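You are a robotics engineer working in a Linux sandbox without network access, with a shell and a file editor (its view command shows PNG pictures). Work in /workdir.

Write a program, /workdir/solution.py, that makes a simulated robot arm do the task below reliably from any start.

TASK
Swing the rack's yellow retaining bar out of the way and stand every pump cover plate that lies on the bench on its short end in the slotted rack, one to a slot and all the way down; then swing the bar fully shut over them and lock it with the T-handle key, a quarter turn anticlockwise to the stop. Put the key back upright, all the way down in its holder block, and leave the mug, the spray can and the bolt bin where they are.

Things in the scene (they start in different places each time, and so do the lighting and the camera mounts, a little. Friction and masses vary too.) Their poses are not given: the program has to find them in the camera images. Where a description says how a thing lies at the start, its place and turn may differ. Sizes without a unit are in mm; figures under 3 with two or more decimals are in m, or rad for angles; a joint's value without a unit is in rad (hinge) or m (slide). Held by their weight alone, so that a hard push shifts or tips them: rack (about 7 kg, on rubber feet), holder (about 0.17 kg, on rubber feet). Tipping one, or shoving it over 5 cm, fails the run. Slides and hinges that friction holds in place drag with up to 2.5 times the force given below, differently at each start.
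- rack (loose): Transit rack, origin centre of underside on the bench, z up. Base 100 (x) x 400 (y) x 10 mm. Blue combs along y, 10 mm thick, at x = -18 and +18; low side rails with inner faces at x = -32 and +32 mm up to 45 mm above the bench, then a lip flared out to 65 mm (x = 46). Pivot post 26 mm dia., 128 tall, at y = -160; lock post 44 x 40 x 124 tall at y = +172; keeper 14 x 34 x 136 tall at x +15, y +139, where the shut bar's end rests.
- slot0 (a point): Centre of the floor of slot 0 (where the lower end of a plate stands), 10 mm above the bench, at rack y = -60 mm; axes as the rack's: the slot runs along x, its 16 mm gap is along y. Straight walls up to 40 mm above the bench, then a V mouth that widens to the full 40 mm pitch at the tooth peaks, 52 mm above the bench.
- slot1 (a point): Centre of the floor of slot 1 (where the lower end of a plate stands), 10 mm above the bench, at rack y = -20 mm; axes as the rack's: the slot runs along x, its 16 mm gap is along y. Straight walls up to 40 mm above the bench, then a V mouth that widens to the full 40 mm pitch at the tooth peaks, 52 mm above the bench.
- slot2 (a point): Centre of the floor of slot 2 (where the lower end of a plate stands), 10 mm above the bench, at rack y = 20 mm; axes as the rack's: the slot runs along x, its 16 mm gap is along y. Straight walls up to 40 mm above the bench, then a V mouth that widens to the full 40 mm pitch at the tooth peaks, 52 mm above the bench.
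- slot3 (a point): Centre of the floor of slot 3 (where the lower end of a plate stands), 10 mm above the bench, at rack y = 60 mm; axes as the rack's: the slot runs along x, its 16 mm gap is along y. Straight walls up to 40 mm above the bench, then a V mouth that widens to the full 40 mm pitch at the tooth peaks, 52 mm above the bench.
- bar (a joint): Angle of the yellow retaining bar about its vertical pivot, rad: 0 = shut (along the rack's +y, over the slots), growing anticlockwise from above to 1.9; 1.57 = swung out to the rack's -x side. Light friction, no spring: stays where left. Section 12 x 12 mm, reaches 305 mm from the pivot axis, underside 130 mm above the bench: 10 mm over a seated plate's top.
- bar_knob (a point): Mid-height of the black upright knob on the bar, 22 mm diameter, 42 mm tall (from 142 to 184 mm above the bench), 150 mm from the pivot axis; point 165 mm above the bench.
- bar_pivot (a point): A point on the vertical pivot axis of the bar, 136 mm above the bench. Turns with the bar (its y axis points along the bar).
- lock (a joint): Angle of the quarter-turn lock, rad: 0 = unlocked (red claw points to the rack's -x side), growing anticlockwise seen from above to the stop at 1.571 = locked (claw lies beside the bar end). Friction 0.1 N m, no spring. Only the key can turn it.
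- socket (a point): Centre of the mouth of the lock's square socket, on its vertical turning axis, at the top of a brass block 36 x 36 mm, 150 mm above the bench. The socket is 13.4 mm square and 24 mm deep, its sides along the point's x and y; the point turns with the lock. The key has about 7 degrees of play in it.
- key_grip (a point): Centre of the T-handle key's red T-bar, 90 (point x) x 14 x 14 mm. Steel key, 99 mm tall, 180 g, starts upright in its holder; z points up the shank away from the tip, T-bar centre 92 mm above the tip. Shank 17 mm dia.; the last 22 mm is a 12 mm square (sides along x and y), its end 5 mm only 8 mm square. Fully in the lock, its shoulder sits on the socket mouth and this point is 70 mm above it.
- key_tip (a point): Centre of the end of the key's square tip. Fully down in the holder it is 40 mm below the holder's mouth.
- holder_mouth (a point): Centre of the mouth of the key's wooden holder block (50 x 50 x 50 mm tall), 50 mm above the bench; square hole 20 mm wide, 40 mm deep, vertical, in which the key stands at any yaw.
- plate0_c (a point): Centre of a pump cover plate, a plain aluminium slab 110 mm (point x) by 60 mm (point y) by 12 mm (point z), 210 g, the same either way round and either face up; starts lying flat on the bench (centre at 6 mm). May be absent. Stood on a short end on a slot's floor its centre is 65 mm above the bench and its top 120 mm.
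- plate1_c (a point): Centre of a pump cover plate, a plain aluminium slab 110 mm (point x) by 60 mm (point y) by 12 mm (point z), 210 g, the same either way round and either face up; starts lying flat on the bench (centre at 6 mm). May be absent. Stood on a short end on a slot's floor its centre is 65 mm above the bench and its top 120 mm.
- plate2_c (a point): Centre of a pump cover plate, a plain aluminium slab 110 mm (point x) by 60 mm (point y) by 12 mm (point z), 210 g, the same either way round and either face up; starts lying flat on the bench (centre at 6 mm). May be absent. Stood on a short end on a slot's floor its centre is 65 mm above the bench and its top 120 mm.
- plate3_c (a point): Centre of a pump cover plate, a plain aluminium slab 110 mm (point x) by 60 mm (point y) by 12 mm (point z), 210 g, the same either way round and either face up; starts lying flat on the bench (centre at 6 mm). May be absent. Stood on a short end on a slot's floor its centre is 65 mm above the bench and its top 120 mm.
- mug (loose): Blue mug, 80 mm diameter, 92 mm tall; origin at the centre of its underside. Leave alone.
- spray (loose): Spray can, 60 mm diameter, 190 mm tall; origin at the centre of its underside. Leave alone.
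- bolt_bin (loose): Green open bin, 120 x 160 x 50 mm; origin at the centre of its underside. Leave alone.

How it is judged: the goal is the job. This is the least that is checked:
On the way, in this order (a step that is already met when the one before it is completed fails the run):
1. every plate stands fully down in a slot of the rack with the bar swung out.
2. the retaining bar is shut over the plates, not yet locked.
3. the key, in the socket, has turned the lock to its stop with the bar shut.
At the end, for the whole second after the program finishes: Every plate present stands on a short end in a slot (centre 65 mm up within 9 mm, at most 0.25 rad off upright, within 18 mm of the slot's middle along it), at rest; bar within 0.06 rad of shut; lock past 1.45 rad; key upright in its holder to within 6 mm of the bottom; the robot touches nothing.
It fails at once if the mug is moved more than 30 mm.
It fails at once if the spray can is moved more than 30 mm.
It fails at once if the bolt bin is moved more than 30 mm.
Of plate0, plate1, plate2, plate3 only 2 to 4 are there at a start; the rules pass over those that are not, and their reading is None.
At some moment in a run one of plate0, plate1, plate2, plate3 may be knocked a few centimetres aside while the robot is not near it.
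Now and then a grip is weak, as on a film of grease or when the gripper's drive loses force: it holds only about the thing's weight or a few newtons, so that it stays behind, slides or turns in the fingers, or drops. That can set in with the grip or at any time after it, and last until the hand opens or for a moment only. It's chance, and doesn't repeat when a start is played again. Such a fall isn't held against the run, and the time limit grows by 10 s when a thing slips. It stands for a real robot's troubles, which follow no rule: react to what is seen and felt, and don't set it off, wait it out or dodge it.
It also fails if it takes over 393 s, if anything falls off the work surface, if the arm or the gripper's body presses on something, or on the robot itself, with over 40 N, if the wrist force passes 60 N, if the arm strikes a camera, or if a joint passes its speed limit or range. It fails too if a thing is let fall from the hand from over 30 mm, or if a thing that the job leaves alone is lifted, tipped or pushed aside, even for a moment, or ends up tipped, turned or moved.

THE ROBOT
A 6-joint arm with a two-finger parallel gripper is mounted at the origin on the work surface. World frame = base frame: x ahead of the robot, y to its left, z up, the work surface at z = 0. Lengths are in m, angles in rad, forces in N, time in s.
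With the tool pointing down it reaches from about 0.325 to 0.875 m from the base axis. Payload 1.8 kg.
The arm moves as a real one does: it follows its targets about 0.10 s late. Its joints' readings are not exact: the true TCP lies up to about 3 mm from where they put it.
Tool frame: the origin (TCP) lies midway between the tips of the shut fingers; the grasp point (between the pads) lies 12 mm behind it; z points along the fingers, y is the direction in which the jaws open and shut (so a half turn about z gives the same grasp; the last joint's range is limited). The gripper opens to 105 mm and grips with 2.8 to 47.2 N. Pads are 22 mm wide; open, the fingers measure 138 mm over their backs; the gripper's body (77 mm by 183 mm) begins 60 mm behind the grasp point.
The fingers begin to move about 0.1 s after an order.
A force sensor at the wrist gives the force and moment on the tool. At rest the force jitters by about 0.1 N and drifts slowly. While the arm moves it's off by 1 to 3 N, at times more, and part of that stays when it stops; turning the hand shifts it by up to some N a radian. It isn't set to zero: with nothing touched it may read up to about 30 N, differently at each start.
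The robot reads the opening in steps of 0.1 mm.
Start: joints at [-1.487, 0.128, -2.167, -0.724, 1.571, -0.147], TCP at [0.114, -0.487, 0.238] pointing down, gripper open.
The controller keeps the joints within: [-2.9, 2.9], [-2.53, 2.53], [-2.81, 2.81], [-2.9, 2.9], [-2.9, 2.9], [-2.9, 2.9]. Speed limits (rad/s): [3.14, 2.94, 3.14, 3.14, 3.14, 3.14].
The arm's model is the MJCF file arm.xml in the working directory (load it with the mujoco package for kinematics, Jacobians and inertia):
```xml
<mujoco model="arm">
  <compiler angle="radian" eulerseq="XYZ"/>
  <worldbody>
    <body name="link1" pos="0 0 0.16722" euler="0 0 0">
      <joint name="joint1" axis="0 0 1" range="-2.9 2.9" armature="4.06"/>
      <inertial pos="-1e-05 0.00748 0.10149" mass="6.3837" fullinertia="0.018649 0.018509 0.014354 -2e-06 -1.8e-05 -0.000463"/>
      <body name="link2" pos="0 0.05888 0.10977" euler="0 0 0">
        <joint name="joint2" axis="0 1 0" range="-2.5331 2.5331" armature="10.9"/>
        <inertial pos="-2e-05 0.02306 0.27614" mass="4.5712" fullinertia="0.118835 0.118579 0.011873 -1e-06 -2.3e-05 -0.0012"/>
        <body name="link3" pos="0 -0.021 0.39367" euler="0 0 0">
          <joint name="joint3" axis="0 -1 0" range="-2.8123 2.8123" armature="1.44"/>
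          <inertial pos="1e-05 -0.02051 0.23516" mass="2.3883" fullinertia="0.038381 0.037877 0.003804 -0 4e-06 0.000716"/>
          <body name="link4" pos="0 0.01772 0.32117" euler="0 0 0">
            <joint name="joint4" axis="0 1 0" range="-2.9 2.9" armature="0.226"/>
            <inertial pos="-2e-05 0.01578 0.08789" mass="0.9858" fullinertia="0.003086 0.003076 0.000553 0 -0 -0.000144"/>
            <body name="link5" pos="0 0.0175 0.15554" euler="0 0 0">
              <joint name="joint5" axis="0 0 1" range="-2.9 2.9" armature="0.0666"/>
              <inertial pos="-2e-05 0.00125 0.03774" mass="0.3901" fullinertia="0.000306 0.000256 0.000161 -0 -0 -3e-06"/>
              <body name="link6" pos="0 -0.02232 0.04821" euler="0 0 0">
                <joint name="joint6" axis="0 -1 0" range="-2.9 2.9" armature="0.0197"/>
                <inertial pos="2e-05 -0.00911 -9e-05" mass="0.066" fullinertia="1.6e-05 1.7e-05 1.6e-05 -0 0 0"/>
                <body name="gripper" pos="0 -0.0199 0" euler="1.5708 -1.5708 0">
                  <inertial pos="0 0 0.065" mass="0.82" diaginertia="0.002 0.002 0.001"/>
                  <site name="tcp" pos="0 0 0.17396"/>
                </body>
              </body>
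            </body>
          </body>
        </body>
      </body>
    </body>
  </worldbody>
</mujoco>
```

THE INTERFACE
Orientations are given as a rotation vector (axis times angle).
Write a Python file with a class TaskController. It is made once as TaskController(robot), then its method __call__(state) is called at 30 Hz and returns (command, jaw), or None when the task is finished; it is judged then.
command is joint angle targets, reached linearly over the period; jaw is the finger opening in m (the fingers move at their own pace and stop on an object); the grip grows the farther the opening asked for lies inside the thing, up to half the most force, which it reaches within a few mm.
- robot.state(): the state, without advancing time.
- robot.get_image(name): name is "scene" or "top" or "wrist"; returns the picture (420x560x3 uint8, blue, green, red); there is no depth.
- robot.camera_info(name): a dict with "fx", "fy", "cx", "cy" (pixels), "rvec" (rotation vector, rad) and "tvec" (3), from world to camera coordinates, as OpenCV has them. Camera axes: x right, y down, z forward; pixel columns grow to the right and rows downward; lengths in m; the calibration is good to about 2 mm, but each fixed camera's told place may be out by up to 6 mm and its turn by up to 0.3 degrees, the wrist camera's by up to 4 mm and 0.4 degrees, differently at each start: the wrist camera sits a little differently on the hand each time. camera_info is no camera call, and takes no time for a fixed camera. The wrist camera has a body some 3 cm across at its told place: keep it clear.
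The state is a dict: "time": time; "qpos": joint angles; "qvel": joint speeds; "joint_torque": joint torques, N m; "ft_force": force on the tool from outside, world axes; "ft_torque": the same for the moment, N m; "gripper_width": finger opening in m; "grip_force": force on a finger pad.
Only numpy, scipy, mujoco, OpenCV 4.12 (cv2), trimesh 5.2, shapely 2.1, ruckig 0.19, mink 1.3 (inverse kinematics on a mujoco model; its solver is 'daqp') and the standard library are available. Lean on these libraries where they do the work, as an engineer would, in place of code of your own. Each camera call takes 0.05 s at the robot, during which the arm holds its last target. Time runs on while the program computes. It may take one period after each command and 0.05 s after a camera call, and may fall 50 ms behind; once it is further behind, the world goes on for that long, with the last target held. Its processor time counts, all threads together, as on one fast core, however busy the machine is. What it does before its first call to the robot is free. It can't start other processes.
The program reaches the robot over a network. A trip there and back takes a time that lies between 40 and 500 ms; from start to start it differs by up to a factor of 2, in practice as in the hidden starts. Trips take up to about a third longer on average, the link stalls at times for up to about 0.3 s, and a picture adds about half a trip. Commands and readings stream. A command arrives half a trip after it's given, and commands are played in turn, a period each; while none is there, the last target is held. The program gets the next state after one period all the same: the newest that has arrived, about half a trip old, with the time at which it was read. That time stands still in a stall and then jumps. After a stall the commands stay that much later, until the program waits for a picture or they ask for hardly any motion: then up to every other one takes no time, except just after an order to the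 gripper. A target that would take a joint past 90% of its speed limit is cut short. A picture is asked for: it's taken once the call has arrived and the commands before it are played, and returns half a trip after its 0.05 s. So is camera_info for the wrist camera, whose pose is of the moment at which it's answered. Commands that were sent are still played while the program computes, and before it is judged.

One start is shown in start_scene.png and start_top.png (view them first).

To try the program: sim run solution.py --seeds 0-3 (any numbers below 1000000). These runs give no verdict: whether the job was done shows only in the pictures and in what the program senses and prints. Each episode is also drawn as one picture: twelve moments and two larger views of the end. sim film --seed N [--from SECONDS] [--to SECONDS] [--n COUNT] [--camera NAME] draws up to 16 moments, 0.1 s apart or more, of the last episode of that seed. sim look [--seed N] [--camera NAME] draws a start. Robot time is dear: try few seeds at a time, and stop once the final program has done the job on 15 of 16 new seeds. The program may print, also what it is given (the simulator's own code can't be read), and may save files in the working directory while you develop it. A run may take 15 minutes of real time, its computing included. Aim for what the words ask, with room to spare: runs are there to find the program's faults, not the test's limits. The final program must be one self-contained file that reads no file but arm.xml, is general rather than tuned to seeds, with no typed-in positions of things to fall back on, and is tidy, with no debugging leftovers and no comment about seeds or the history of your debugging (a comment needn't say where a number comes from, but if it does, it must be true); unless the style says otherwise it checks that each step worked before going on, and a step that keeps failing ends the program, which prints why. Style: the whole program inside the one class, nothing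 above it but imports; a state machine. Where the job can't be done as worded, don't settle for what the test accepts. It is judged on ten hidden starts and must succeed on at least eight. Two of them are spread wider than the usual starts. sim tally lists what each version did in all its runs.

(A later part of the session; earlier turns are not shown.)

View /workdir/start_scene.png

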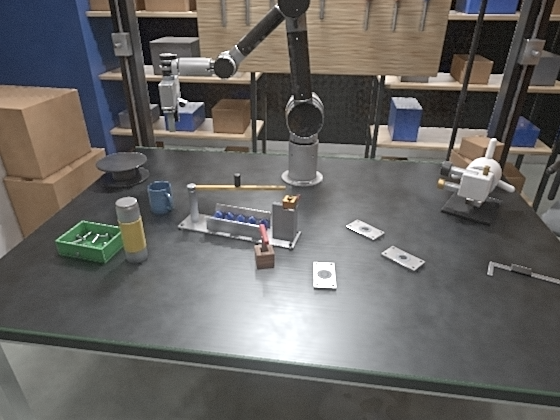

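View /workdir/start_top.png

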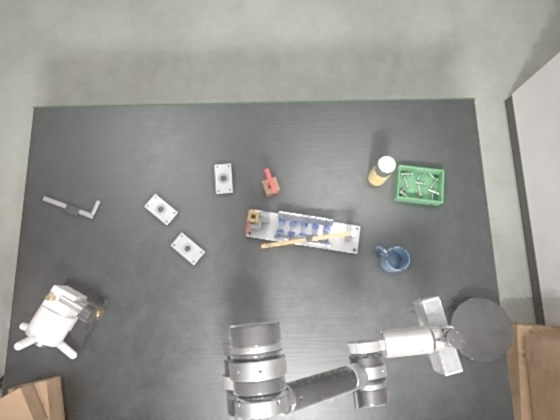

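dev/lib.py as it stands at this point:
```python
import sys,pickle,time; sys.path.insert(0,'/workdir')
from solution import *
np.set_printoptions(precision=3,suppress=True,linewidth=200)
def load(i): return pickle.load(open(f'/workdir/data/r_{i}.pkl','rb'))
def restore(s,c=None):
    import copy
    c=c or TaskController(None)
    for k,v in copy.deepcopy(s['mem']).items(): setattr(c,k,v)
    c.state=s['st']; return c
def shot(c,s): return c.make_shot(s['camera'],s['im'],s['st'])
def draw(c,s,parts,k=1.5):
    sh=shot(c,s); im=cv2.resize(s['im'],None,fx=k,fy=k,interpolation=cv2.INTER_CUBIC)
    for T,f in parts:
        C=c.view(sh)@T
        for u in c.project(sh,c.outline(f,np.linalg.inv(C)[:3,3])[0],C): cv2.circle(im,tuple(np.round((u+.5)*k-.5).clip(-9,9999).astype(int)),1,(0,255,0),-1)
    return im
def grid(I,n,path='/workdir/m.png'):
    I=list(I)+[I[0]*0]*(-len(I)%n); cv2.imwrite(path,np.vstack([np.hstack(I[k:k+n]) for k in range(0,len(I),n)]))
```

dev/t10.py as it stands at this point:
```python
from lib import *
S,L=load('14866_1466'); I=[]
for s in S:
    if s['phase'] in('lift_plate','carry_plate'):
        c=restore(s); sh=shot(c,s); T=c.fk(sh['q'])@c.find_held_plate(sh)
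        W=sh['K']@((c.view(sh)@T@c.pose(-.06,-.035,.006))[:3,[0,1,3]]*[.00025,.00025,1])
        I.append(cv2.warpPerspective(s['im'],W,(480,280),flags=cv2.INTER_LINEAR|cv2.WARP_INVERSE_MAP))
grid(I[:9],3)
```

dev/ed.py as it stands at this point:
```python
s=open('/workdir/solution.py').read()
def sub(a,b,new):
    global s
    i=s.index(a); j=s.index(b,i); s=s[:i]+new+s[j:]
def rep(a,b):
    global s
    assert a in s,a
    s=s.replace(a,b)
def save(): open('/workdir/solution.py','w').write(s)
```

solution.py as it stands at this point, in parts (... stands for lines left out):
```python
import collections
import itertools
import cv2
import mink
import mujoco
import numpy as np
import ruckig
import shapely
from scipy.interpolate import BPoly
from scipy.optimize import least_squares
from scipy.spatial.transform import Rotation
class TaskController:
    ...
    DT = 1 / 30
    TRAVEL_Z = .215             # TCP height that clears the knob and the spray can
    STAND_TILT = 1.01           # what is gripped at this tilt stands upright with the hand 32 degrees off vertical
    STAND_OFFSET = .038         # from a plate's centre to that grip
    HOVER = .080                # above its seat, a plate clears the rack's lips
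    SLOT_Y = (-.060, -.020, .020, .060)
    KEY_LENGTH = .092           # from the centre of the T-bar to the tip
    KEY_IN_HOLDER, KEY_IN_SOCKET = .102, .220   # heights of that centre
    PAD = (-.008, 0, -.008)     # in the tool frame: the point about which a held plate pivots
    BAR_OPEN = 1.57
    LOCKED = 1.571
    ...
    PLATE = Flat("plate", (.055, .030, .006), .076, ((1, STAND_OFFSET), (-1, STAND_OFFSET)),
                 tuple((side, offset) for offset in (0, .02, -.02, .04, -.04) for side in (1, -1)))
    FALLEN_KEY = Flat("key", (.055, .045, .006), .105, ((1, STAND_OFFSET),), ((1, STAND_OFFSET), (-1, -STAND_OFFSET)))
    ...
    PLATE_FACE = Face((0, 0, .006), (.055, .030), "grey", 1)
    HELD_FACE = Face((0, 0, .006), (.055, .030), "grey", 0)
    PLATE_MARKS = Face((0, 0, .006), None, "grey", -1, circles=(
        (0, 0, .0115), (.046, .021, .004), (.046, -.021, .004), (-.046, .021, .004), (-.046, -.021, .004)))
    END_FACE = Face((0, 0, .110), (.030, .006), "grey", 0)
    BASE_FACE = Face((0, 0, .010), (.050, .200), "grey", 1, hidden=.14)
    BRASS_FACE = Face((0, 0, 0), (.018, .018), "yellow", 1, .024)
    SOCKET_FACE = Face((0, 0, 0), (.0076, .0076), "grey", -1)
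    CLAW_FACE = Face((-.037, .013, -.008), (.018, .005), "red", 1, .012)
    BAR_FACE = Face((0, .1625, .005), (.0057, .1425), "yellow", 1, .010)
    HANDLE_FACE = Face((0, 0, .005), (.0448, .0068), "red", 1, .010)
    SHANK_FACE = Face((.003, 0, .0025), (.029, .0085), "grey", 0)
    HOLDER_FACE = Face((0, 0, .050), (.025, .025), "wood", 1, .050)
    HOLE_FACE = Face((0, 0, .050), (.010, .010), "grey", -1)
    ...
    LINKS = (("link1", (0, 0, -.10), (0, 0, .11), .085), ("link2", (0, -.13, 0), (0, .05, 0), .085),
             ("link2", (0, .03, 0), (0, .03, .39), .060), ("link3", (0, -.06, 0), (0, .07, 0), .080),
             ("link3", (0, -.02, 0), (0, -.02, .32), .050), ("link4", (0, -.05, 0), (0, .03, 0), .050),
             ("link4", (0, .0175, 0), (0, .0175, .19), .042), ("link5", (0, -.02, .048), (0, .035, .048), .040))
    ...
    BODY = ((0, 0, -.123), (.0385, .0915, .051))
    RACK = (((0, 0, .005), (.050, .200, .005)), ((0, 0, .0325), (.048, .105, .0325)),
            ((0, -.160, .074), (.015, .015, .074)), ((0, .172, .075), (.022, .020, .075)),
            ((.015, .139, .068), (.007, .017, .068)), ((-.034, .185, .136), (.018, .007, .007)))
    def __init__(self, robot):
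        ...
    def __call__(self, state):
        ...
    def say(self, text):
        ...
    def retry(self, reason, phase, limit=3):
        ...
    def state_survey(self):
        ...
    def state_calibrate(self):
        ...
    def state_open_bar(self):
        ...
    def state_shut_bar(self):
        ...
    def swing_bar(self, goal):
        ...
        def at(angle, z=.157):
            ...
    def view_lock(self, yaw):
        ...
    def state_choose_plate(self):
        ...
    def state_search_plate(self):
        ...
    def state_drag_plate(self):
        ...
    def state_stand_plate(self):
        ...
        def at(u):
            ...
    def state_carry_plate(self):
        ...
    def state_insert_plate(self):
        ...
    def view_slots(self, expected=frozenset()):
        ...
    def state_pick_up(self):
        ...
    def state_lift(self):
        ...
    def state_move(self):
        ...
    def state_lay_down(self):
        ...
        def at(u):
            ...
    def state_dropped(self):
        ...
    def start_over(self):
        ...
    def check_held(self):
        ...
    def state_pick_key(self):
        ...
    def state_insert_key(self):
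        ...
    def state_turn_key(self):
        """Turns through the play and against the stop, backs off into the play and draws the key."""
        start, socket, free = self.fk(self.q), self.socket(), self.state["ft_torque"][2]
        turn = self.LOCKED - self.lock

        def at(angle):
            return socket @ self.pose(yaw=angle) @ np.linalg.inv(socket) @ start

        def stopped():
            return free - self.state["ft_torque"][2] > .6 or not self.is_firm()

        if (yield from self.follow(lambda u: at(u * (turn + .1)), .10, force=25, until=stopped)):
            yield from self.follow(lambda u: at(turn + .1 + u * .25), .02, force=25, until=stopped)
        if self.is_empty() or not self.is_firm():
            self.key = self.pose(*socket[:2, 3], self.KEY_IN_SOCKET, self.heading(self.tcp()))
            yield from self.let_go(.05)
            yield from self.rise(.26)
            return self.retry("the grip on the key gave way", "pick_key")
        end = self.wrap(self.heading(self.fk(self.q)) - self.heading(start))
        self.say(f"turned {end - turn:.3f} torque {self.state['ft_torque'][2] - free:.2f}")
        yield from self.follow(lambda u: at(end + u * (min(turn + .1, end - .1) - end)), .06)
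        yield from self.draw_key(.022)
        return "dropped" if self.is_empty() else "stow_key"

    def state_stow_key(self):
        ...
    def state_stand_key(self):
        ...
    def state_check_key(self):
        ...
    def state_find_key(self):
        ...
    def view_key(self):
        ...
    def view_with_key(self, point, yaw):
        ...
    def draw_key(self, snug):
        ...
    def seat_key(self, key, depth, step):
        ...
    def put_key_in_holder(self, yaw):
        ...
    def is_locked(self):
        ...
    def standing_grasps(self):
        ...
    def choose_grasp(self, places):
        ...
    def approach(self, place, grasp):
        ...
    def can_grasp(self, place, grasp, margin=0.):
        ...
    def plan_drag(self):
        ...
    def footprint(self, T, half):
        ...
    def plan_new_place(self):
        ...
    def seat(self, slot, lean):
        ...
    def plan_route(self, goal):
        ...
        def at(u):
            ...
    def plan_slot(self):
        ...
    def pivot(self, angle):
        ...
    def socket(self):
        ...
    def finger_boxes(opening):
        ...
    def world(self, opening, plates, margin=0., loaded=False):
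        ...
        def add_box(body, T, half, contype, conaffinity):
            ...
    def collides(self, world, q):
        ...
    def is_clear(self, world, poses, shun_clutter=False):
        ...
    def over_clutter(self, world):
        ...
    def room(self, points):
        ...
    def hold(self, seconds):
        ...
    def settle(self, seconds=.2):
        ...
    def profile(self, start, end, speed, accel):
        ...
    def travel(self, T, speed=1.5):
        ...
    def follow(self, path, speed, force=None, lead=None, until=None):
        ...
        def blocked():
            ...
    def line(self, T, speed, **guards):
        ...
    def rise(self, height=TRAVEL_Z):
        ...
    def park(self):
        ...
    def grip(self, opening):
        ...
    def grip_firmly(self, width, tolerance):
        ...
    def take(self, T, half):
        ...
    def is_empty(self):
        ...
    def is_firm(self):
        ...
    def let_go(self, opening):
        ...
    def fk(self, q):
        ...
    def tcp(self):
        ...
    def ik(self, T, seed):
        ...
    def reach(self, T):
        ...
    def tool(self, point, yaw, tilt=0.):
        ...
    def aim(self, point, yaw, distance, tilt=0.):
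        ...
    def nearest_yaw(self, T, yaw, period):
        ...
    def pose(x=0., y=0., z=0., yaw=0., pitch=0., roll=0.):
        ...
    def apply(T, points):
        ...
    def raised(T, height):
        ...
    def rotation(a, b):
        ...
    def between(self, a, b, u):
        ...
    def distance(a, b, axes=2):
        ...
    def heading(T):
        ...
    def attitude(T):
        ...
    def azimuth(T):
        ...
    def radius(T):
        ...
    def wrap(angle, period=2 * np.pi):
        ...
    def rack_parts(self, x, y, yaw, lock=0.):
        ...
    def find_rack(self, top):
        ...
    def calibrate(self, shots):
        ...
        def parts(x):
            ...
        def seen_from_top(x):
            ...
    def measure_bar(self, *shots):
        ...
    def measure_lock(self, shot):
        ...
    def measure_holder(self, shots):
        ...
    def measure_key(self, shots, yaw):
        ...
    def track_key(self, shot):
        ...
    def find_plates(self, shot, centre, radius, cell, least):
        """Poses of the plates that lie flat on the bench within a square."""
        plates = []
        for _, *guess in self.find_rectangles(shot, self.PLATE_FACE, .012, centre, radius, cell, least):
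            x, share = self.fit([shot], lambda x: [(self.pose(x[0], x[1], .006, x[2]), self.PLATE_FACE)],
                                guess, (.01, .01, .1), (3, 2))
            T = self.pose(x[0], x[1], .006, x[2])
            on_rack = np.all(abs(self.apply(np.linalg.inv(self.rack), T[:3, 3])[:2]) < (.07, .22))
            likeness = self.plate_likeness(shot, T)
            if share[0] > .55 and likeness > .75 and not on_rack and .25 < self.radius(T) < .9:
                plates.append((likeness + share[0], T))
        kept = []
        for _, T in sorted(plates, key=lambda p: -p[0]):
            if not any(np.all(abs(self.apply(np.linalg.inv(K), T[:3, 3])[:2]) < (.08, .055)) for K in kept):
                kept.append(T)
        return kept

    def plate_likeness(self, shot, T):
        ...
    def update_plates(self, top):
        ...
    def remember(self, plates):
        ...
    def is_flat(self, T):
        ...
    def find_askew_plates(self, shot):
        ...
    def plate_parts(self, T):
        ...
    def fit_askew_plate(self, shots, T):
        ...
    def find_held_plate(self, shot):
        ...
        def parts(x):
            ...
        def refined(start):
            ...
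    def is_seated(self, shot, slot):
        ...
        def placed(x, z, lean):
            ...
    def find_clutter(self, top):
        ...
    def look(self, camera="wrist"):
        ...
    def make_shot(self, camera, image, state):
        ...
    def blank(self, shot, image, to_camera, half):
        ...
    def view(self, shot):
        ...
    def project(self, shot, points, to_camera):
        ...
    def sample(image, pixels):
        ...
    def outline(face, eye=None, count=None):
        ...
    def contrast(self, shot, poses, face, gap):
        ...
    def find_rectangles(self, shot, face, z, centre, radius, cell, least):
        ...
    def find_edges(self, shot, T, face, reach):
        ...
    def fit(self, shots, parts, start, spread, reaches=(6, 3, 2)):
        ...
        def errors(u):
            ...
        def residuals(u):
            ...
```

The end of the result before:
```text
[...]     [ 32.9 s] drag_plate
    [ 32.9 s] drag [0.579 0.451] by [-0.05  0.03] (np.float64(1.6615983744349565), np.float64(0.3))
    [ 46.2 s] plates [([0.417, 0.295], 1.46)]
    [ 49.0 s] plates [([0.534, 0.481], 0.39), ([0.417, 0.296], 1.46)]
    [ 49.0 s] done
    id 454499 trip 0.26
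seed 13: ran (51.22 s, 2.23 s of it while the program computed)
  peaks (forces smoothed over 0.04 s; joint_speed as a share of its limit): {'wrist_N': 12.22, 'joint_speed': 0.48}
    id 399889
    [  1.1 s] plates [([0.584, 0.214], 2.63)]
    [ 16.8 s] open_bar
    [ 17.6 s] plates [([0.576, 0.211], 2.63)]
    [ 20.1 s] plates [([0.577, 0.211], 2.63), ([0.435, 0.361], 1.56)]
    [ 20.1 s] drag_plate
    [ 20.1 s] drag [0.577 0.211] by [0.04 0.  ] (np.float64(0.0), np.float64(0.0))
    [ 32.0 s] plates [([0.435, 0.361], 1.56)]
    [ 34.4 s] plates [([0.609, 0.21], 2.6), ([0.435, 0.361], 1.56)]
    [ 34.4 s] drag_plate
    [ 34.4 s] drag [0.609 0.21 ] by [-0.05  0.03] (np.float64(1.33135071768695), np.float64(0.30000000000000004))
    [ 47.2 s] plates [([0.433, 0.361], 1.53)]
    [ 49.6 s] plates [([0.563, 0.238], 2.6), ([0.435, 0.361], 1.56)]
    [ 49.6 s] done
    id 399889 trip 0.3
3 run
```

```bash
cd /workdir && cat > dev/t10.py <<'EOF'
import sys; sys.path.insert(0,'dev')
from lib import *
S,L=load(399889); I=[]
for s in [s for s in S if s['camera']=='top'][:3]:
    c=restore(s); c.cameras=S[3]['mem']['cameras']; c.rack=S[3]['mem']['rack']; sh=shot(c,s)
    for f in c.find_rectangles(sh,c.PLATE_FACE,.012,(.5,0),.7,.0035,.45):
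        x,share=c.fit([sh], lambda x: [(c.pose(x[0], x[1], .006, x[2]), c.PLATE_FACE)], f[1:], (.01, .01, .1), (3, 2))
        print(np.round(f,3),share,c.plate_likeness(sh,c.pose(x[0],x[1],.006,x[2])))
    print()
    I.append(cv2.resize(s['im'][100:330,60:330],None,fx=2,fy=2))
grid(I,3)
for i in (329154,189272):
    S,L=load(i)
    for l in [l for l in L if l[3]=='turn_key'][::12]: print(round(l[0]['time'],1),round(l[1][5],3),round(l[0]['qpos'][5],3),np.round(l[0]['ft_torque'],2),l[0]['gripper_width'],round(l[0]['grip_force'],1))
    print()
EOF
python3 dev/t10.py
```

View /workdir/m.png

```text
[1.    0.588 0.216 2.618] [1.] 1.0
[1.    0.441 0.364 1.571] [0.526] 1.0
[ 0.699  0.56  -0.588  0.524] [0.789] 0.75
[ 0.572  0.539 -0.367  1.466] [0.75] 0.9210526315789473
[0.547 0.212 0.639 1.466] [0.461] 0.5131578947368421
[ 0.543  0.539 -0.63   1.99 ] [0.658] 0.6710526315789473
[ 0.526  0.615 -0.695  1.885] [0.342] 0.06578947368421052
[ 0.516  0.716 -0.522  2.304] [0.711] 0.3026315789473684
[ 0.49   0.561 -0.152  1.361] [0.579] 0.5921052631578947
[ 0.468  0.595 -0.041  0.209] [0.605] 0.4342105263157895
[0.458 0.138 0.736 2.723] [0.421] 0.7368421052631579
[ 0.455  0.59  -0.086  0.105] [0.461] 0.5

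[1.    0.579 0.213 2.618] [1.] 1.0
[1.    0.434 0.361 1.571] [0.526] 1.0
[ 0.677  0.556 -0.586  0.524] [0.816] 0.75
[ 0.652  0.533 -0.365  1.361] [0.684] 0.881578947368421
[ 0.646  0.545 -0.311  1.466] [0.697] 0.7236842105263158
[ 0.575  0.715 -0.52   2.513] [0.671] 0.47368421052631576
[ 0.561  0.535 -0.628  1.99 ] [0.658] 0.6842105263157895
[0.528 0.204 0.636 1.466] [0.408] 0.5263157894736842
[ 0.506  0.612 -0.696  1.885] [0.276] 0.09210526315789473
[0.453 0.132 0.731 2.723] [0.447] 0.7105263157894737

[1.    0.579 0.213 2.618] [1.] 1.0
[1.    0.434 0.361 1.571] [0.566] 1.0
[ 0.666  0.556 -0.586  0.524] [0.816] 0.7368421052631579
[ 0.583  0.532 -0.366  1.466] [0.75] 0.868421052631579
[ 0.547  0.535 -0.628  1.99 ] [0.645] 0.6973684210526315
[0.543 0.204 0.636 1.466] [0.474] 0.5131578947368421
[ 0.531  0.711 -0.522  2.304] [0.671] 0.3157894736842105
[ 0.507  0.612 -0.696  1.885] [0.342] 0.07894736842105263
[ 0.484  0.588 -0.042  0.209] [0.592] 0.4605263157894737
[ 0.481  0.554 -0.154  1.466] [0.592] 0.5789473684210527
[0.459 0.132 0.731 2.723] [0.474] 0.7763157894736842

241.6 0.023 0.023 [-0.16  0.09 -0.2 ] 0.013859999999999999 23.6
242.1 -0.161 0.019 [-0.2   0.06 -0.19] 0.013859999999999999 23.6
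242.6 -0.425 -0.213 [ 0.14 -0.54 -0.33] 0.013859999999999999 23.6
242.9 -0.69 -0.45 [ 0.2  -0.5  -0.24] 0.013859999999999999 23.6
243.3 -0.955 -0.721 [ 0.23 -0.47 -0.12] 0.013859999999999999 23.6
243.7 -1.219 -0.991 [ 0.26 -0.3  -0.04] 0.013859999999999999 23.6
244.1 -1.484 -1.25 [ 0.29 -0.25  0.02] 0.013859999999999999 23.6
244.5 -1.58 -1.511 [ 0.27 -0.19  0.11] 0.013859999999999999 23.6
245.2 -1.61 -1.58 [ 0.27 -0.16  0.12] 0.013859999999999999 23.6
245.6 -1.663 -1.613 [ 0.05 -0.23  0.13] 0.013859999999999999 23.6
246.0 -1.716 -1.667 [ 0.11 -0.22  0.13] 0.013859999999999999 23.6
246.4 -1.769 -1.719 [ 0.11 -0.21  0.02] 0.013859999999999999 23.7
246.8 -1.821 -1.772 [ 0.02 -0.28 -0.11] 0.013859999999999999 23.8
247.3 -1.828 -1.83 [-0.02 -0.3  -0.2 ] 0.013859999999999999 23.9
247.7 -1.691 -1.813 [ 0.03 -0.26 -0.05] 0.013859999999999999 23.7
248.1 -1.58 -1.672 [ 0.13 -0.24  0.25] 0.013859999999999999 23.6
248.5 -1.58 -1.582 [-0.04 -0.18  0.32] 0.013859999999999999 23.6
248.9 -1.58 -1.58 [-0.14 -1.54  0.29] 0.013859999999999999 23.8
249.3 -1.58 -1.58 [-0.15 -1.65  0.29] 0.013859999999999999 23.9
249.7 -1.58 -1.58 [-0.13 -1.68  0.28] 0.013859999999999999 24.0
250.2 -1.58 -1.58 [-0.09 -0.95  0.3 ] 0.013859999999999999 23.7
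250.6 -1.58 -1.579 [-0.05  0.25  0.3 ] 0.013859999999999999 23.5
250.9 -1.58 -1.579 [0.29 0.53 0.28] 0.013859999999999999 23.6
251.4 -1.58 -1.579 [0.2 0.7 0.3] 0.013859999999999999 23.6
251.8 -1.58 -1.579 [-0.31 -0.09  0.31] 0.013859999999999999 23.6
252.1 -1.58 -1.579 [-0.3  -0.09  0.3 ] 0.013859999999999999 23.6
252.5 -1.58 -1.579 [-0.31 -0.09  0.31] 0.013859999999999999 23.6
252.9 -1.58 -1.579 [-0.31 -0.08  0.3 ] 0.013859999999999999 23.6

171.6 1.266 1.267 [0.1  0.19 0.01] 0.013859999999999999 23.6
172.2 1.083 1.259 [ 0.12  0.33 -0.02] 0.013859999999999999 23.6
172.6 0.82 1.043 [ 0.21  0.86 -0.24] 0.013859999999999999 23.7
173.0 0.556 0.79 [ 0.22  0.88 -0.23] 0.013859999999999999 23.7
173.4 0.292 0.51 [ 0.24  0.75 -0.24] 0.013859999999999999 23.7
173.8 0.028 0.251 [ 0.26  0.81 -0.26] 0.013859999999999999 23.7
174.2 -0.236 -0.007 [ 0.27  0.87 -0.26] 0.013859999999999999 23.7
174.6 -0.375 -0.276 [ 0.29  0.92 -0.25] 0.013859999999999999 23.7
175.2 -0.397 -0.371 [ 0.29  0.93 -0.24] 0.013859999999999999 23.7
175.6 -0.449 -0.401 [ 0.3   0.94 -0.25] 0.013859999999999999 23.7
176.0 -0.502 -0.455 [ 0.3   0.95 -0.24] 0.013859999999999999 23.7
176.4 -0.555 -0.507 [ 0.29  0.92 -0.28] 0.013859999999999999 23.7
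176.8 -0.608 -0.556 [ 0.37  0.84 -0.44] 0.013859999999999999 23.8
177.2 -0.625 -0.606 [ 0.35  0.86 -0.54] 0.013859999999999999 24.0
177.8 -0.513 -0.62 [ 0.33  0.85 -0.55] 0.013859999999999999 24.1
178.2 -0.376 -0.498 [ 0.32  0.91 -0.11] 0.013859999999999999 23.6
178.6 -0.375 -0.379 [ 0.22  0.71 -0.02] 0.013859999999999999 23.6
179.1 -0.375 -0.377 [ 0.22  0.71 -0.01] 0.013859999999999999 23.6
179.4 -0.375 -0.377 [ 0.06 -0.05 -0.01] 0.013859999999999999 23.6
179.8 -0.375 -0.377 [ 0.03 -0.16 -0.01] 0.013859999999999999 23.6
180.3 -0.375 -0.377 [-0.03 -0.34 -0.01] 0.013859999999999999 23.6
180.7 -0.374 -0.376 [-0.15 -1.05 -0.02] 0.013859999999999999 23.6
181.1 -0.374 -0.374 [ 0.07 -0.2  -0.02] 0.013859999999999999 23.6
181.5 -0.374 -0.374 [ 0.22  0.33 -0.02] 0.013859999999999999 23.6
181.9 -0.374 -0.374 [ 0.24  0.52 -0.02] 0.013859999999999999 23.6
182.2 -0.374 -0.374 [ 0.22  0.54 -0.02] 0.013859999999999999 23.6
182.7 -0.374 -0.374 [ 0.06  0.07 -0.01] 0.013859999999999999 23.6
183.1 -0.374 -0.374 [ 0.05  0.07 -0.01] 0.013859999999999999 23.6
183.4 -0.375 -0.374 [ 0.05  0.07 -0.01] 0.013859999999999999 23.6
183.8 -0.375 -0.374 [ 0.05  0.06 -0.03] 0.013859999999999999 23.6
```

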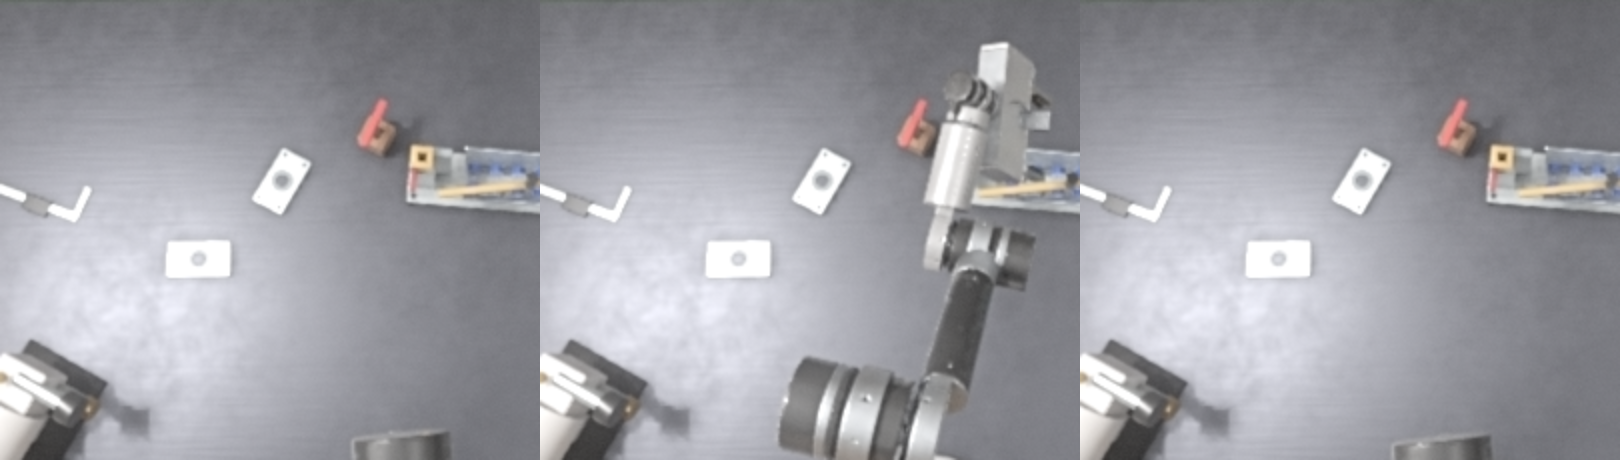

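```bash
cd /workdir && cat > /tmp/e.py <<'EOF'
import sys; sys.path.insert(0,'dev')
from ed import *
rep('''        plates = []
        for _, *guess in self.find_rectangles(shot, self.PLATE_FACE, .012, centre, radius, cell, least):
            x, share = self.fit([shot], lambda x: [(self.pose(x[0], x[1], .006, x[2]), self.PLATE_FACE)],
                                guess, (.01, .01, .1), (3, 2))
''','''        def parts(x):   # x[3]: how much larger glare makes the plate look
            grown = np.diag([*(1 + x[3] / np.array(self.PLATE_FACE.half)), 1, 1])
            return [(self.pose(x[0], x[1], .006, x[2]) @ grown, self.PLATE_FACE)]

        plates = []
        for _, *guess in self.find_rectangles(shot, self.PLATE_FACE, .012, centre, radius, cell, least):
            x, share = self.fit([shot], parts, (*guess, 0), (.01, .01, .1, cell / 4), (3, 2))
''')
sub('''        start, socket, free = self.fk(self.q)''','''        if self.is_empty() or not self.is_firm():
            self.key = self.pose(*socket''','''        start, socket, turn = self.fk(self.q), self.socket(), self.LOCKED - self.lock

        def at(angle):
            return socket @ self.pose(yaw=angle) @ np.linalg.inv(socket) @ start

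        def turn_by(first, angle, speed, torque):
            zero = self.state["ft_torque"][2]
            return self.follow(lambda u: at(first + u * angle), speed, force=25,
                               until=lambda: zero - self.state["ft_torque"][2] > torque or not self.is_firm())

        if (yield from turn_by(0, turn + .1, .10, 1.2)):
            yield from turn_by(turn + .1, .25, .02, .45)
''')
rep('''        self.say(f"turned {end - turn:.3f} torque {self.state['ft_torque'][2] - free:.2f}")''','''        self.say(f"turned {end - turn:.3f}")''')
save()
EOF
python3 /tmp/e.py; ls dev; sed -n 1,40p dev/t6.py; ls pics | grep look | wc -l; ls data | head -50
```

```text
base.py
drag_tail.py
dragprobe.py
ed.py
lib.py
logged.py
probe1.py
probe2.py
run.sh
show.sh
t1.py
t10.py
t2.py
t3.py
t4.py
t5.py
t6.py
t7.py
t8.py
t9.py
tail.py
import sys,pickle,time; sys.path.insert(0,'.')
from solution import *
S,L=pickle.load(open('data/p2.pkl','rb'))
out=[]
for i in list(range(1,13))+list(range(15,51)):
    c=TaskController(None); c.say=lambda t:None; c.state=S[0]['st']; c.q=S[0]['q']; c.cameras={'top':S[0]['ci'],'wrist':S[1]['ci']}
    im=cv2.imread(f'pics/look_{i}.png')
    def look(cam='wrist'):
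        return c.make_shot(cam,im if cam=='top' else S[1]['im'],c.state); yield
    c.look=look
    t=time.time()
    try: next(c.state_survey())
    except StopIteration as e: r=e.value
    if r!='calibrate': print(i,r); continue
    t1=time.time(); c.bar=1.57; c.holder=c.holder@c.pose(yaw=.5); res=[]
    c.q=c.reach(c.tool((.5,-.1,.25),0))
    while c.lying and len(res)<19:
        try: c.choose_grasp(sorted(c.lying,key=lambda T:c.distance(T,c.rack))); ch=c.grasp,c.place
        except RuntimeError: ch=None
        if ch is None: res.append('NOROOM'); break
        c.grasp,c.place=ch; c.lying=[p for p in c.lying if p is not c.place]
        T=c.approach(c.place,c.grasp)[2]; c.jaw=.052; c.held_half=c.PLATE.half; c.held=np.linalg.inv(T)@c.place; c.q=c.reach(c.raised(T,.024))
        if c.grasp in c.standing_grasps():
            c.check_held=lambda: iter(()); c.state=dict(c.state); 
            for _ in c.state_stand_plate(): pass
            z=c.fk(c.q)[2,3]; pl=c.plan_slot()
            if pl:
                ro=c.plan_route(c.raised(pl[1],c.HOVER))
                if ro is None: res.append('NOROUTE')
                else:
                    for u in np.linspace(0,1,60):
                        p=ro(u)[:3,3]*[1,1,0]; cv2.circle(im,c.project(c.top,p,c.view(c.top)).astype(int),1,(0,255,255),-1)
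                    qs=np.array([c.q for _ in c.follow(ro,.22)]); res.append((round(float(z),2),round(len(qs)/30,1),round(float(abs(np.diff(qs,axis=0)).max()*30),1)))
            if pl is None: res.append('NOSLOT'); break
            res.append('s%d'%pl[0]); c.seated.add(pl[0])
        else:
            try: p,path=c.plan_new_place()
            except RuntimeError: res.append('NOPLACE'); break
            res.append(('m',c.grasp[1:],round(float(c.distance(p,c.place)),2),round(float(path[0][2,3]),2))); c.lying.append(p)
    print(i,c.total,res,round(t1-t,1),round(time.time()-t1,1))
50
o_1.txt
o_10.txt
o_5.txt
o_6.txt
o_7.txt
o_8.txt
o_9.txt
o_drag.txt
p1.pkl
p2.pkl
r_14866_1466.pkl
r_14866_1467.pkl
r_14867_1467.pkl
r_186672.pkl
r_189272.pkl
r_205694.pkl
r_329154.pkl
r_399889.pkl
r_420273.pkl
r_435206.pkl
r_454499.pkl
r_477401.pkl
r_484359.pkl
r_751339.pkl
```

```bash
cd /workdir && sim look --seed 100 --camera top; time (for s in $(seq 101 179); do sim look --seed $s --camera top >/dev/null; done); ls pics | grep -c look
```

```text
picture: /workdir/pics/look_51.png
130

real	2m10.868s
user	0m2.319s
sys	0m0.574s
```

```bash
cd /workdir && cat > dev/t11.py <<'EOF'
import sys,pickle,time; sys.path.insert(0,'.')
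from solution import *
np.set_printoptions(precision=2,suppress=True,linewidth=200)
S,L=pickle.load(open('data/p2.pkl','rb'))
for i in list(range(1,13))+list(range(15,131)):
    c=TaskController(None); c.say=lambda t:None; c.state=S[0]['st']; c.q=S[0]['q']; c.cameras={'top':S[0]['ci'],'wrist':S[1]['ci']}
    im=cv2.imread(f'pics/look_{i}.png')
    def look(cam='wrist'):
        return c.make_shot(cam,im if cam=='top' else S[1]['im'],c.state); yield
    c.look=look
    try: next(c.state_survey())
    except StopIteration as e: r=e.value
    except RuntimeError as e: r=str(e)
    if r!='calibrate': print(i,r); continue
    sh=c.top; o=[]
    def parts(x):
        return [(c.pose(x[0], x[1], .006, x[2]) @ np.diag([*(1 + x[3] / np.array(c.PLATE_FACE.half)), 1, 1]), c.PLATE_FACE)]
    for f in c.find_rectangles(sh,c.PLATE_FACE,.012,(.5,0),.7,.0035,.6):
        x,share=c.fit([sh], parts, (*f[1:],0), (.01, .01, .1,.0009), (3, 2))
        T=c.pose(x[0],x[1],.006,x[2]); lk=c.plate_likeness(sh,T)
        kept=any(c.distance(T,P)<.01 for P in c.lying)
        if (kept and (f[0]<.93 or share[0]<.8 or lk<.9 or x[1]<-.05)) or (not kept and (f[0]>.8 or (x[1]>-.05 and x[0]>.3))): o.append((kept,np.r_[x[:2],f[0],share,lk,x[3]*1e3]))
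    if o or len(c.lying)<2: print(i,len(c.lying),o)
EOF
timeout 1500 python3 dev/t11.py
```

```bash
cd /workdir && sed -i 's/for i in list(range(1,13))+list(range(15,51)):/for i in range(int(sys.argv[1]),int(sys.argv[2])):/' dev/t6.py && sed -i 's/try: c.choose_grasp(sorted(c.lying,key=lambda T:c.distance(T,c.rack))); ch=c.grasp,c.place/try: ch=(c.choose_grasp(sorted(c.lying,key=lambda T:c.distance(T,c.rack)))=="pick_up") and (c.grasp,c.place) or None/' dev/t6.py; sed -n 41,50p dev/t6.py; nproc; for a in 51 71 91 111; do timeout 1500 python3 dev/t6.py $a $((a+20)) > /tmp/t6_$a 2>&1 & done; wait; cat /tmp/t6_{51,71,91,111} | grep -E "NO|Err|survey" | cut -c1-330; cat /tmp/t6_* | grep -c "s[0-3]"
```

```text
2 3 [(False, array([ 0.6 , -0.05,  0.61,  0.61,  0.39,  0.14])), (False, array([ 0.57, -0.02,  0.61,  0.8 ,  0.59, -0.51]))]
4 4 [(False, array([ 0.67, -0.48,  0.81,  0.71,  0.5 ,  1.1 ])), (False, array([0.47, 0.31, 0.61, 0.64, 0.71, 0.48]))]
7 3 [(False, array([ 0.62, -0.47,  0.92,  0.67,  0.51,  0.86]))]
8 3 [(False, array([ 0.31,  0.66,  0.63,  0.49,  0.75, -0.11]))]
9 3 [(False, array([ 0.61, -0.48,  0.87,  0.78,  0.55,  1.13]))]
10 2 [(False, array([ 0.67, -0.47,  0.83,  0.71,  0.47,  0.9 ]))]
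11 4 [(False, array([ 0.64, -0.52,  0.8 ,  0.67,  0.49,  0.58]))]
15 2 [(False, array([ 0.58, -0.01,  0.66,  0.71,  0.34,  0.65]))]
18 2 [(False, array([ 0.65, -0.05,  0.66,  0.61,  0.32, -0.02]))]
21 3 [(False, array([ 0.64, -0.48,  0.91,  0.74,  0.5 ,  0.64]))]
33 2 [(False, array([0.49, 0.14, 0.68, 0.61, 0.7 , 0.79])), (False, array([ 0.43, -0.04,  0.61,  0.5 ,  0.55,  0.47]))]
35 2 [(False, array([0.6 , 0.1 , 0.6 , 0.55, 0.51, 0.67]))]
36 3 [(False, array([ 0.54, -0.02,  0.78,  0.82,  0.57,  0.57]))]
37 2 [(False, array([0.45, 0.  , 0.76, 0.59, 0.54, 0.3 ]))]
40 2 [(False, array([ 0.63, -0.47,  0.81,  0.72,  0.53,  1.06]))]
48 2 [(False, array([ 0.53, -0.04,  0.73,  0.82,  0.71, -0.85]))]
57 4 [(False, array([ 0.68, -0.44,  0.88,  0.67,  0.5 ,  0.6 ]))]
58 3 [(False, array([ 0.59,  0.01,  0.63,  0.71,  0.66, -0.49]))]
60 4 [(False, array([ 0.67, -0.44,  0.85,  0.68,  0.47,  0.89]))]
65 3 [(False, array([0.64, 0.38, 0.84, 1.  , 1.  , 2.21]))]
77 2 [(False, array([ 0.48, -0.04,  0.62,  0.55,  0.59,  0.15]))]
79 4 [(False, array([0.63, 0.  , 0.6 , 0.5 , 0.76, 0.34]))]
80 3 [(False, array([ 0.65, -0.47,  0.84,  0.72,  0.51,  0.84])), (False, array([ 0.44, -0.46,  0.81,  0.7 ,  0.59,  1.21])), (False, array([ 0.51,  0.3 ,  0.63,  0.59,  0.71, -0.07]))]
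84 2 [(False, array([ 0.62, -0.48,  0.91,  0.71,  0.46,  0.73])), (False, array([0.49, 0.05, 0.74, 0.82, 0.33, 0.64]))]
85 3 [(False, array([ 0.58,  0.07,  0.6 ,  0.76,  0.75, -0.6 ]))]
90 2 [(False, array([ 0.44, -0.03,  0.71,  0.78,  0.54,  0.46])), (False, array([0.5 , 0.05, 0.63, 0.71, 0.41, 1.03]))]
92 3 [(False, array([ 0.6 , -0.51,  0.81,  0.68,  0.5 ,  0.93])), (False, array([ 0.57,  0.06,  0.64,  0.92,  0.66, -0.38]))]
96 4 [(False, array([ 0.59,  0.04,  0.72,  0.76,  0.66, -0.29]))]
98 2 [(False, array([ 0.47,  0.04,  0.69,  0.78,  0.36, -0.06]))]
102 2 [(False, array([ 0.66, -0.44,  0.89,  0.75,  0.53,  0.58])), (False, array([0.51, 0.34, 0.68, 0.97, 0.96, 1.89]))]
103 3 [(False, array([ 0.48, -0.05,  0.75,  0.63,  0.45,  0.14]))]
108 4 [(False, array([ 0.66, -0.43,  0.91,  0.79,  0.54,  0.95]))]
113 3 [(False, array([ 0.6 , -0.52,  0.83,  0.67,  0.46,  0.74]))]
128 the bar is not in sight
```

```text
    im[c.top['free']<.5]//=2; im[c.clutter<1]=(0,0,255); out.append(im)
cv2.imwrite('m.png',np.vstack([np.hstack([o[100:330,60:460] for o in out[k*4:k*4+4]]) for k in range(7)]))
4
61 4 [('m', (0, 0), 0.06, 0.03), (0.14, 2.7, 0.9), 's3', ('m', (0, 0), 0.05, 0.03), (0.14, 3.7, 0.4), 's0', ('m', (0, 0), 0.07, 0.03), (0.14, 3.5, 0.5), 's1', ('m', (0, 0), 0.04, 0.03), 'NOROUTE', 's2'] 0.8 2.1
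65 3 [('m', (0, 0), 0.08, 0.03), 'NOROUTE', 's0', ('m', (0, 0), 0.2, 0.03), (0.14, 2.6, 0.6), 's3', ('m', (0, 0), 0.22, 0.03), 'NOROUTE', 's1'] 1.2 2.0
66 2 ['NOROUTE', 's0', ('m', (0, 0), 0.05, 0.03), 'NOROUTE', 's1'] 0.8 1.1
ValueError: need at least one array to concatenate
71 3 [('m', (0, 0), 0.05, 0.03), (0.14, 2.3, 0.7), 's3', ('m', (0, 0), 0.06, 0.03), (0.14, 3.2, 0.7), 's2', ('m', (0, 0), 0.01, 0.03), 'NOROUTE', 's0'] 0.9 1.4
77 2 [('m', (0, 0), 0.05, 0.03), (0.14, 2.4, 0.6), 's3', ('m', (0, 0), 0.06, 0.03), 'NOROUTE', 's0'] 0.7 0.8
78 3 [('m', (0, 0), 0.02, 0.03), (0.14, 2.6, 0.6), 's3', ('m', (0, 0), 0.04, 0.03), (0.14, 3.5, 0.4), 's0', 'NOROOM'] 0.6 1.5
81 3 ['NOROUTE', 's0', ('m', (0, 0), 0.09, 0.03), 'NOROUTE', 's1', ('m', (-0.02, 0), 0.05, 0.13), (0.14, 3.1, 0.7), 's3'] 0.7 1.7
84 2 [('m', (0, 0), 0.31, 0.03), 'NOROUTE', 's0', ('m', (0, 0), 0.01, 0.03), 'NOROUTE', 's1'] 0.9 1.5
ValueError: need at least one array to concatenate
94 2 [('m', (0, 0), 0.02, 0.03), 'NOROUTE', 's0', ('m', (0, 0), 0.07, 0.03), (0.14, 3.4, 0.6), 's1'] 0.5 1.0
97 3 [('m', (0, 0), 0.08, 0.03), (0.14, 3.2, 0.7), 's2', ('m', (0, 0), 0.19, 0.03), (0.14, 4.3, 1.3), 's1', ('m', (0, 0), 0.03, 0.03), 'NOROUTE', 's0'] 0.5 1.5
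98 2 [('m', (0, 0), 0.02, 0.03), 'NOROUTE', 's0', ('m', (0.04, 0), 0.02, 0.13), (0.14, 2.4, 0.7), 's3'] 0.7 0.7
103 3 [('m', (0, 0), 0.05, 0.03), (0.14, 2.4, 0.6), 's3', ('m', (0, 0), 0.06, 0.03), 'NOROUTE', 's0', ('m', (0, 0), 0.0, 0.03), 'NOROUTE', 's1'] 0.9 1.4
106 3 [(0.14, 2.9, 0.7), 's3', ('m', (0, 0), 0.07, 0.03), (0.14, 3.8, 0.8), 's2', ('m', (0, 0), 0.1, 0.03), 'NOROUTE', 's1'] 0.6 1.0
107 4 [(0.14, 3.8, 0.6), 's1', (0.14, 3.8, 0.5), 's2', ('m', (0, 0), 0.0, 0.03), (0.14, 2.8, 0.6), 's3', ('m', (0, 0), 0.01, 0.03), 'NOROUTE', 's0'] 0.8 2.0
108 4 [('m', (0, 0), 0.08, 0.03), (0.14, 2.1, 0.6), 's3', ('m', (0, 0), 0.01, 0.03), 'NOROUTE', 's0', ('m', (0, 0), 0.04, 0.03), (0.14, 3.5, 0.7), 's1', ('m', (0, 0), 0.02, 0.03), 'NOROUTE', 's2'] 0.7 1.8
ValueError: need at least one array to concatenate
112 4 [('m', (0, 0), 0.09, 0.13), (0.14, 2.1, 0.7), 's3', 'NOPLACE'] 0.8 1.6
114 4 [(0.14, 3.4, 0.7), 's3', ('m', (0, 0), 0.02, 0.03), (0.14, 3.1, 0.7), 's2', ('m', (0, 0), 0.07, 0.03), 'NOROUTE', 's0', ('m', (0, 0), 0.11, 0.03), 'NOROUTE', 's1'] 0.7 1.6
116 2 [('m', (0, 0), 0.01, 0.03), (0.14, 3.1, 0.8), 's3', ('m', (0, 0), 0.08, 0.03), 'NOROUTE', 's0'] 0.9 0.8
120 4 ['NOROUTE', 's0', ('m', (0, 0), 0.21, 0.03), (0.14, 3.0, 0.7), 's1', ('m', (0, 0), 0.13, 0.03), (0.14, 3.3, 0.6), 's2', 'NOROOM'] 0.6 2.1
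122 3 [('m', (0, 0), 0.17, 0.03), 'NOROUTE', 's0', ('m', (0, 0), 0.12, 0.03), 'NOROUTE', 's1', ('m', (0, 0), 0.04, 0.03), (0.14, 3.0, 0.7), 's2'] 0.7 2.2
123 3 [(0.14, 2.1, 0.6), 's3', ('m', (0, 0), 0.05, 0.03), (0.14, 2.9, 0.7), 's2', ('m', (0, 0), 0.11, 0.03), 'NOROUTE', 's0'] 0.8 1.0
127 4 [('m', (0, 0), 0.05, 0.03), (0.14, 2.7, 0.7), 's3', ('m', (0, 0), 0.01, 0.03), (0.14, 3.5, 0.4), 's0', ('m', (0, 0), 0.09, 0.03), (0.14, 3.3, 0.8), 's1', ('m', (0, 0), 0.08, 0.03), 'NOROUTE', 's2'] 0.9 2.1
    try: next(c.state_survey())
  File "/workdir/solution.py", line 149, in state_survey
    raise RuntimeError("the bar is not in sight")
RuntimeError: the bar is not in sight
77
```

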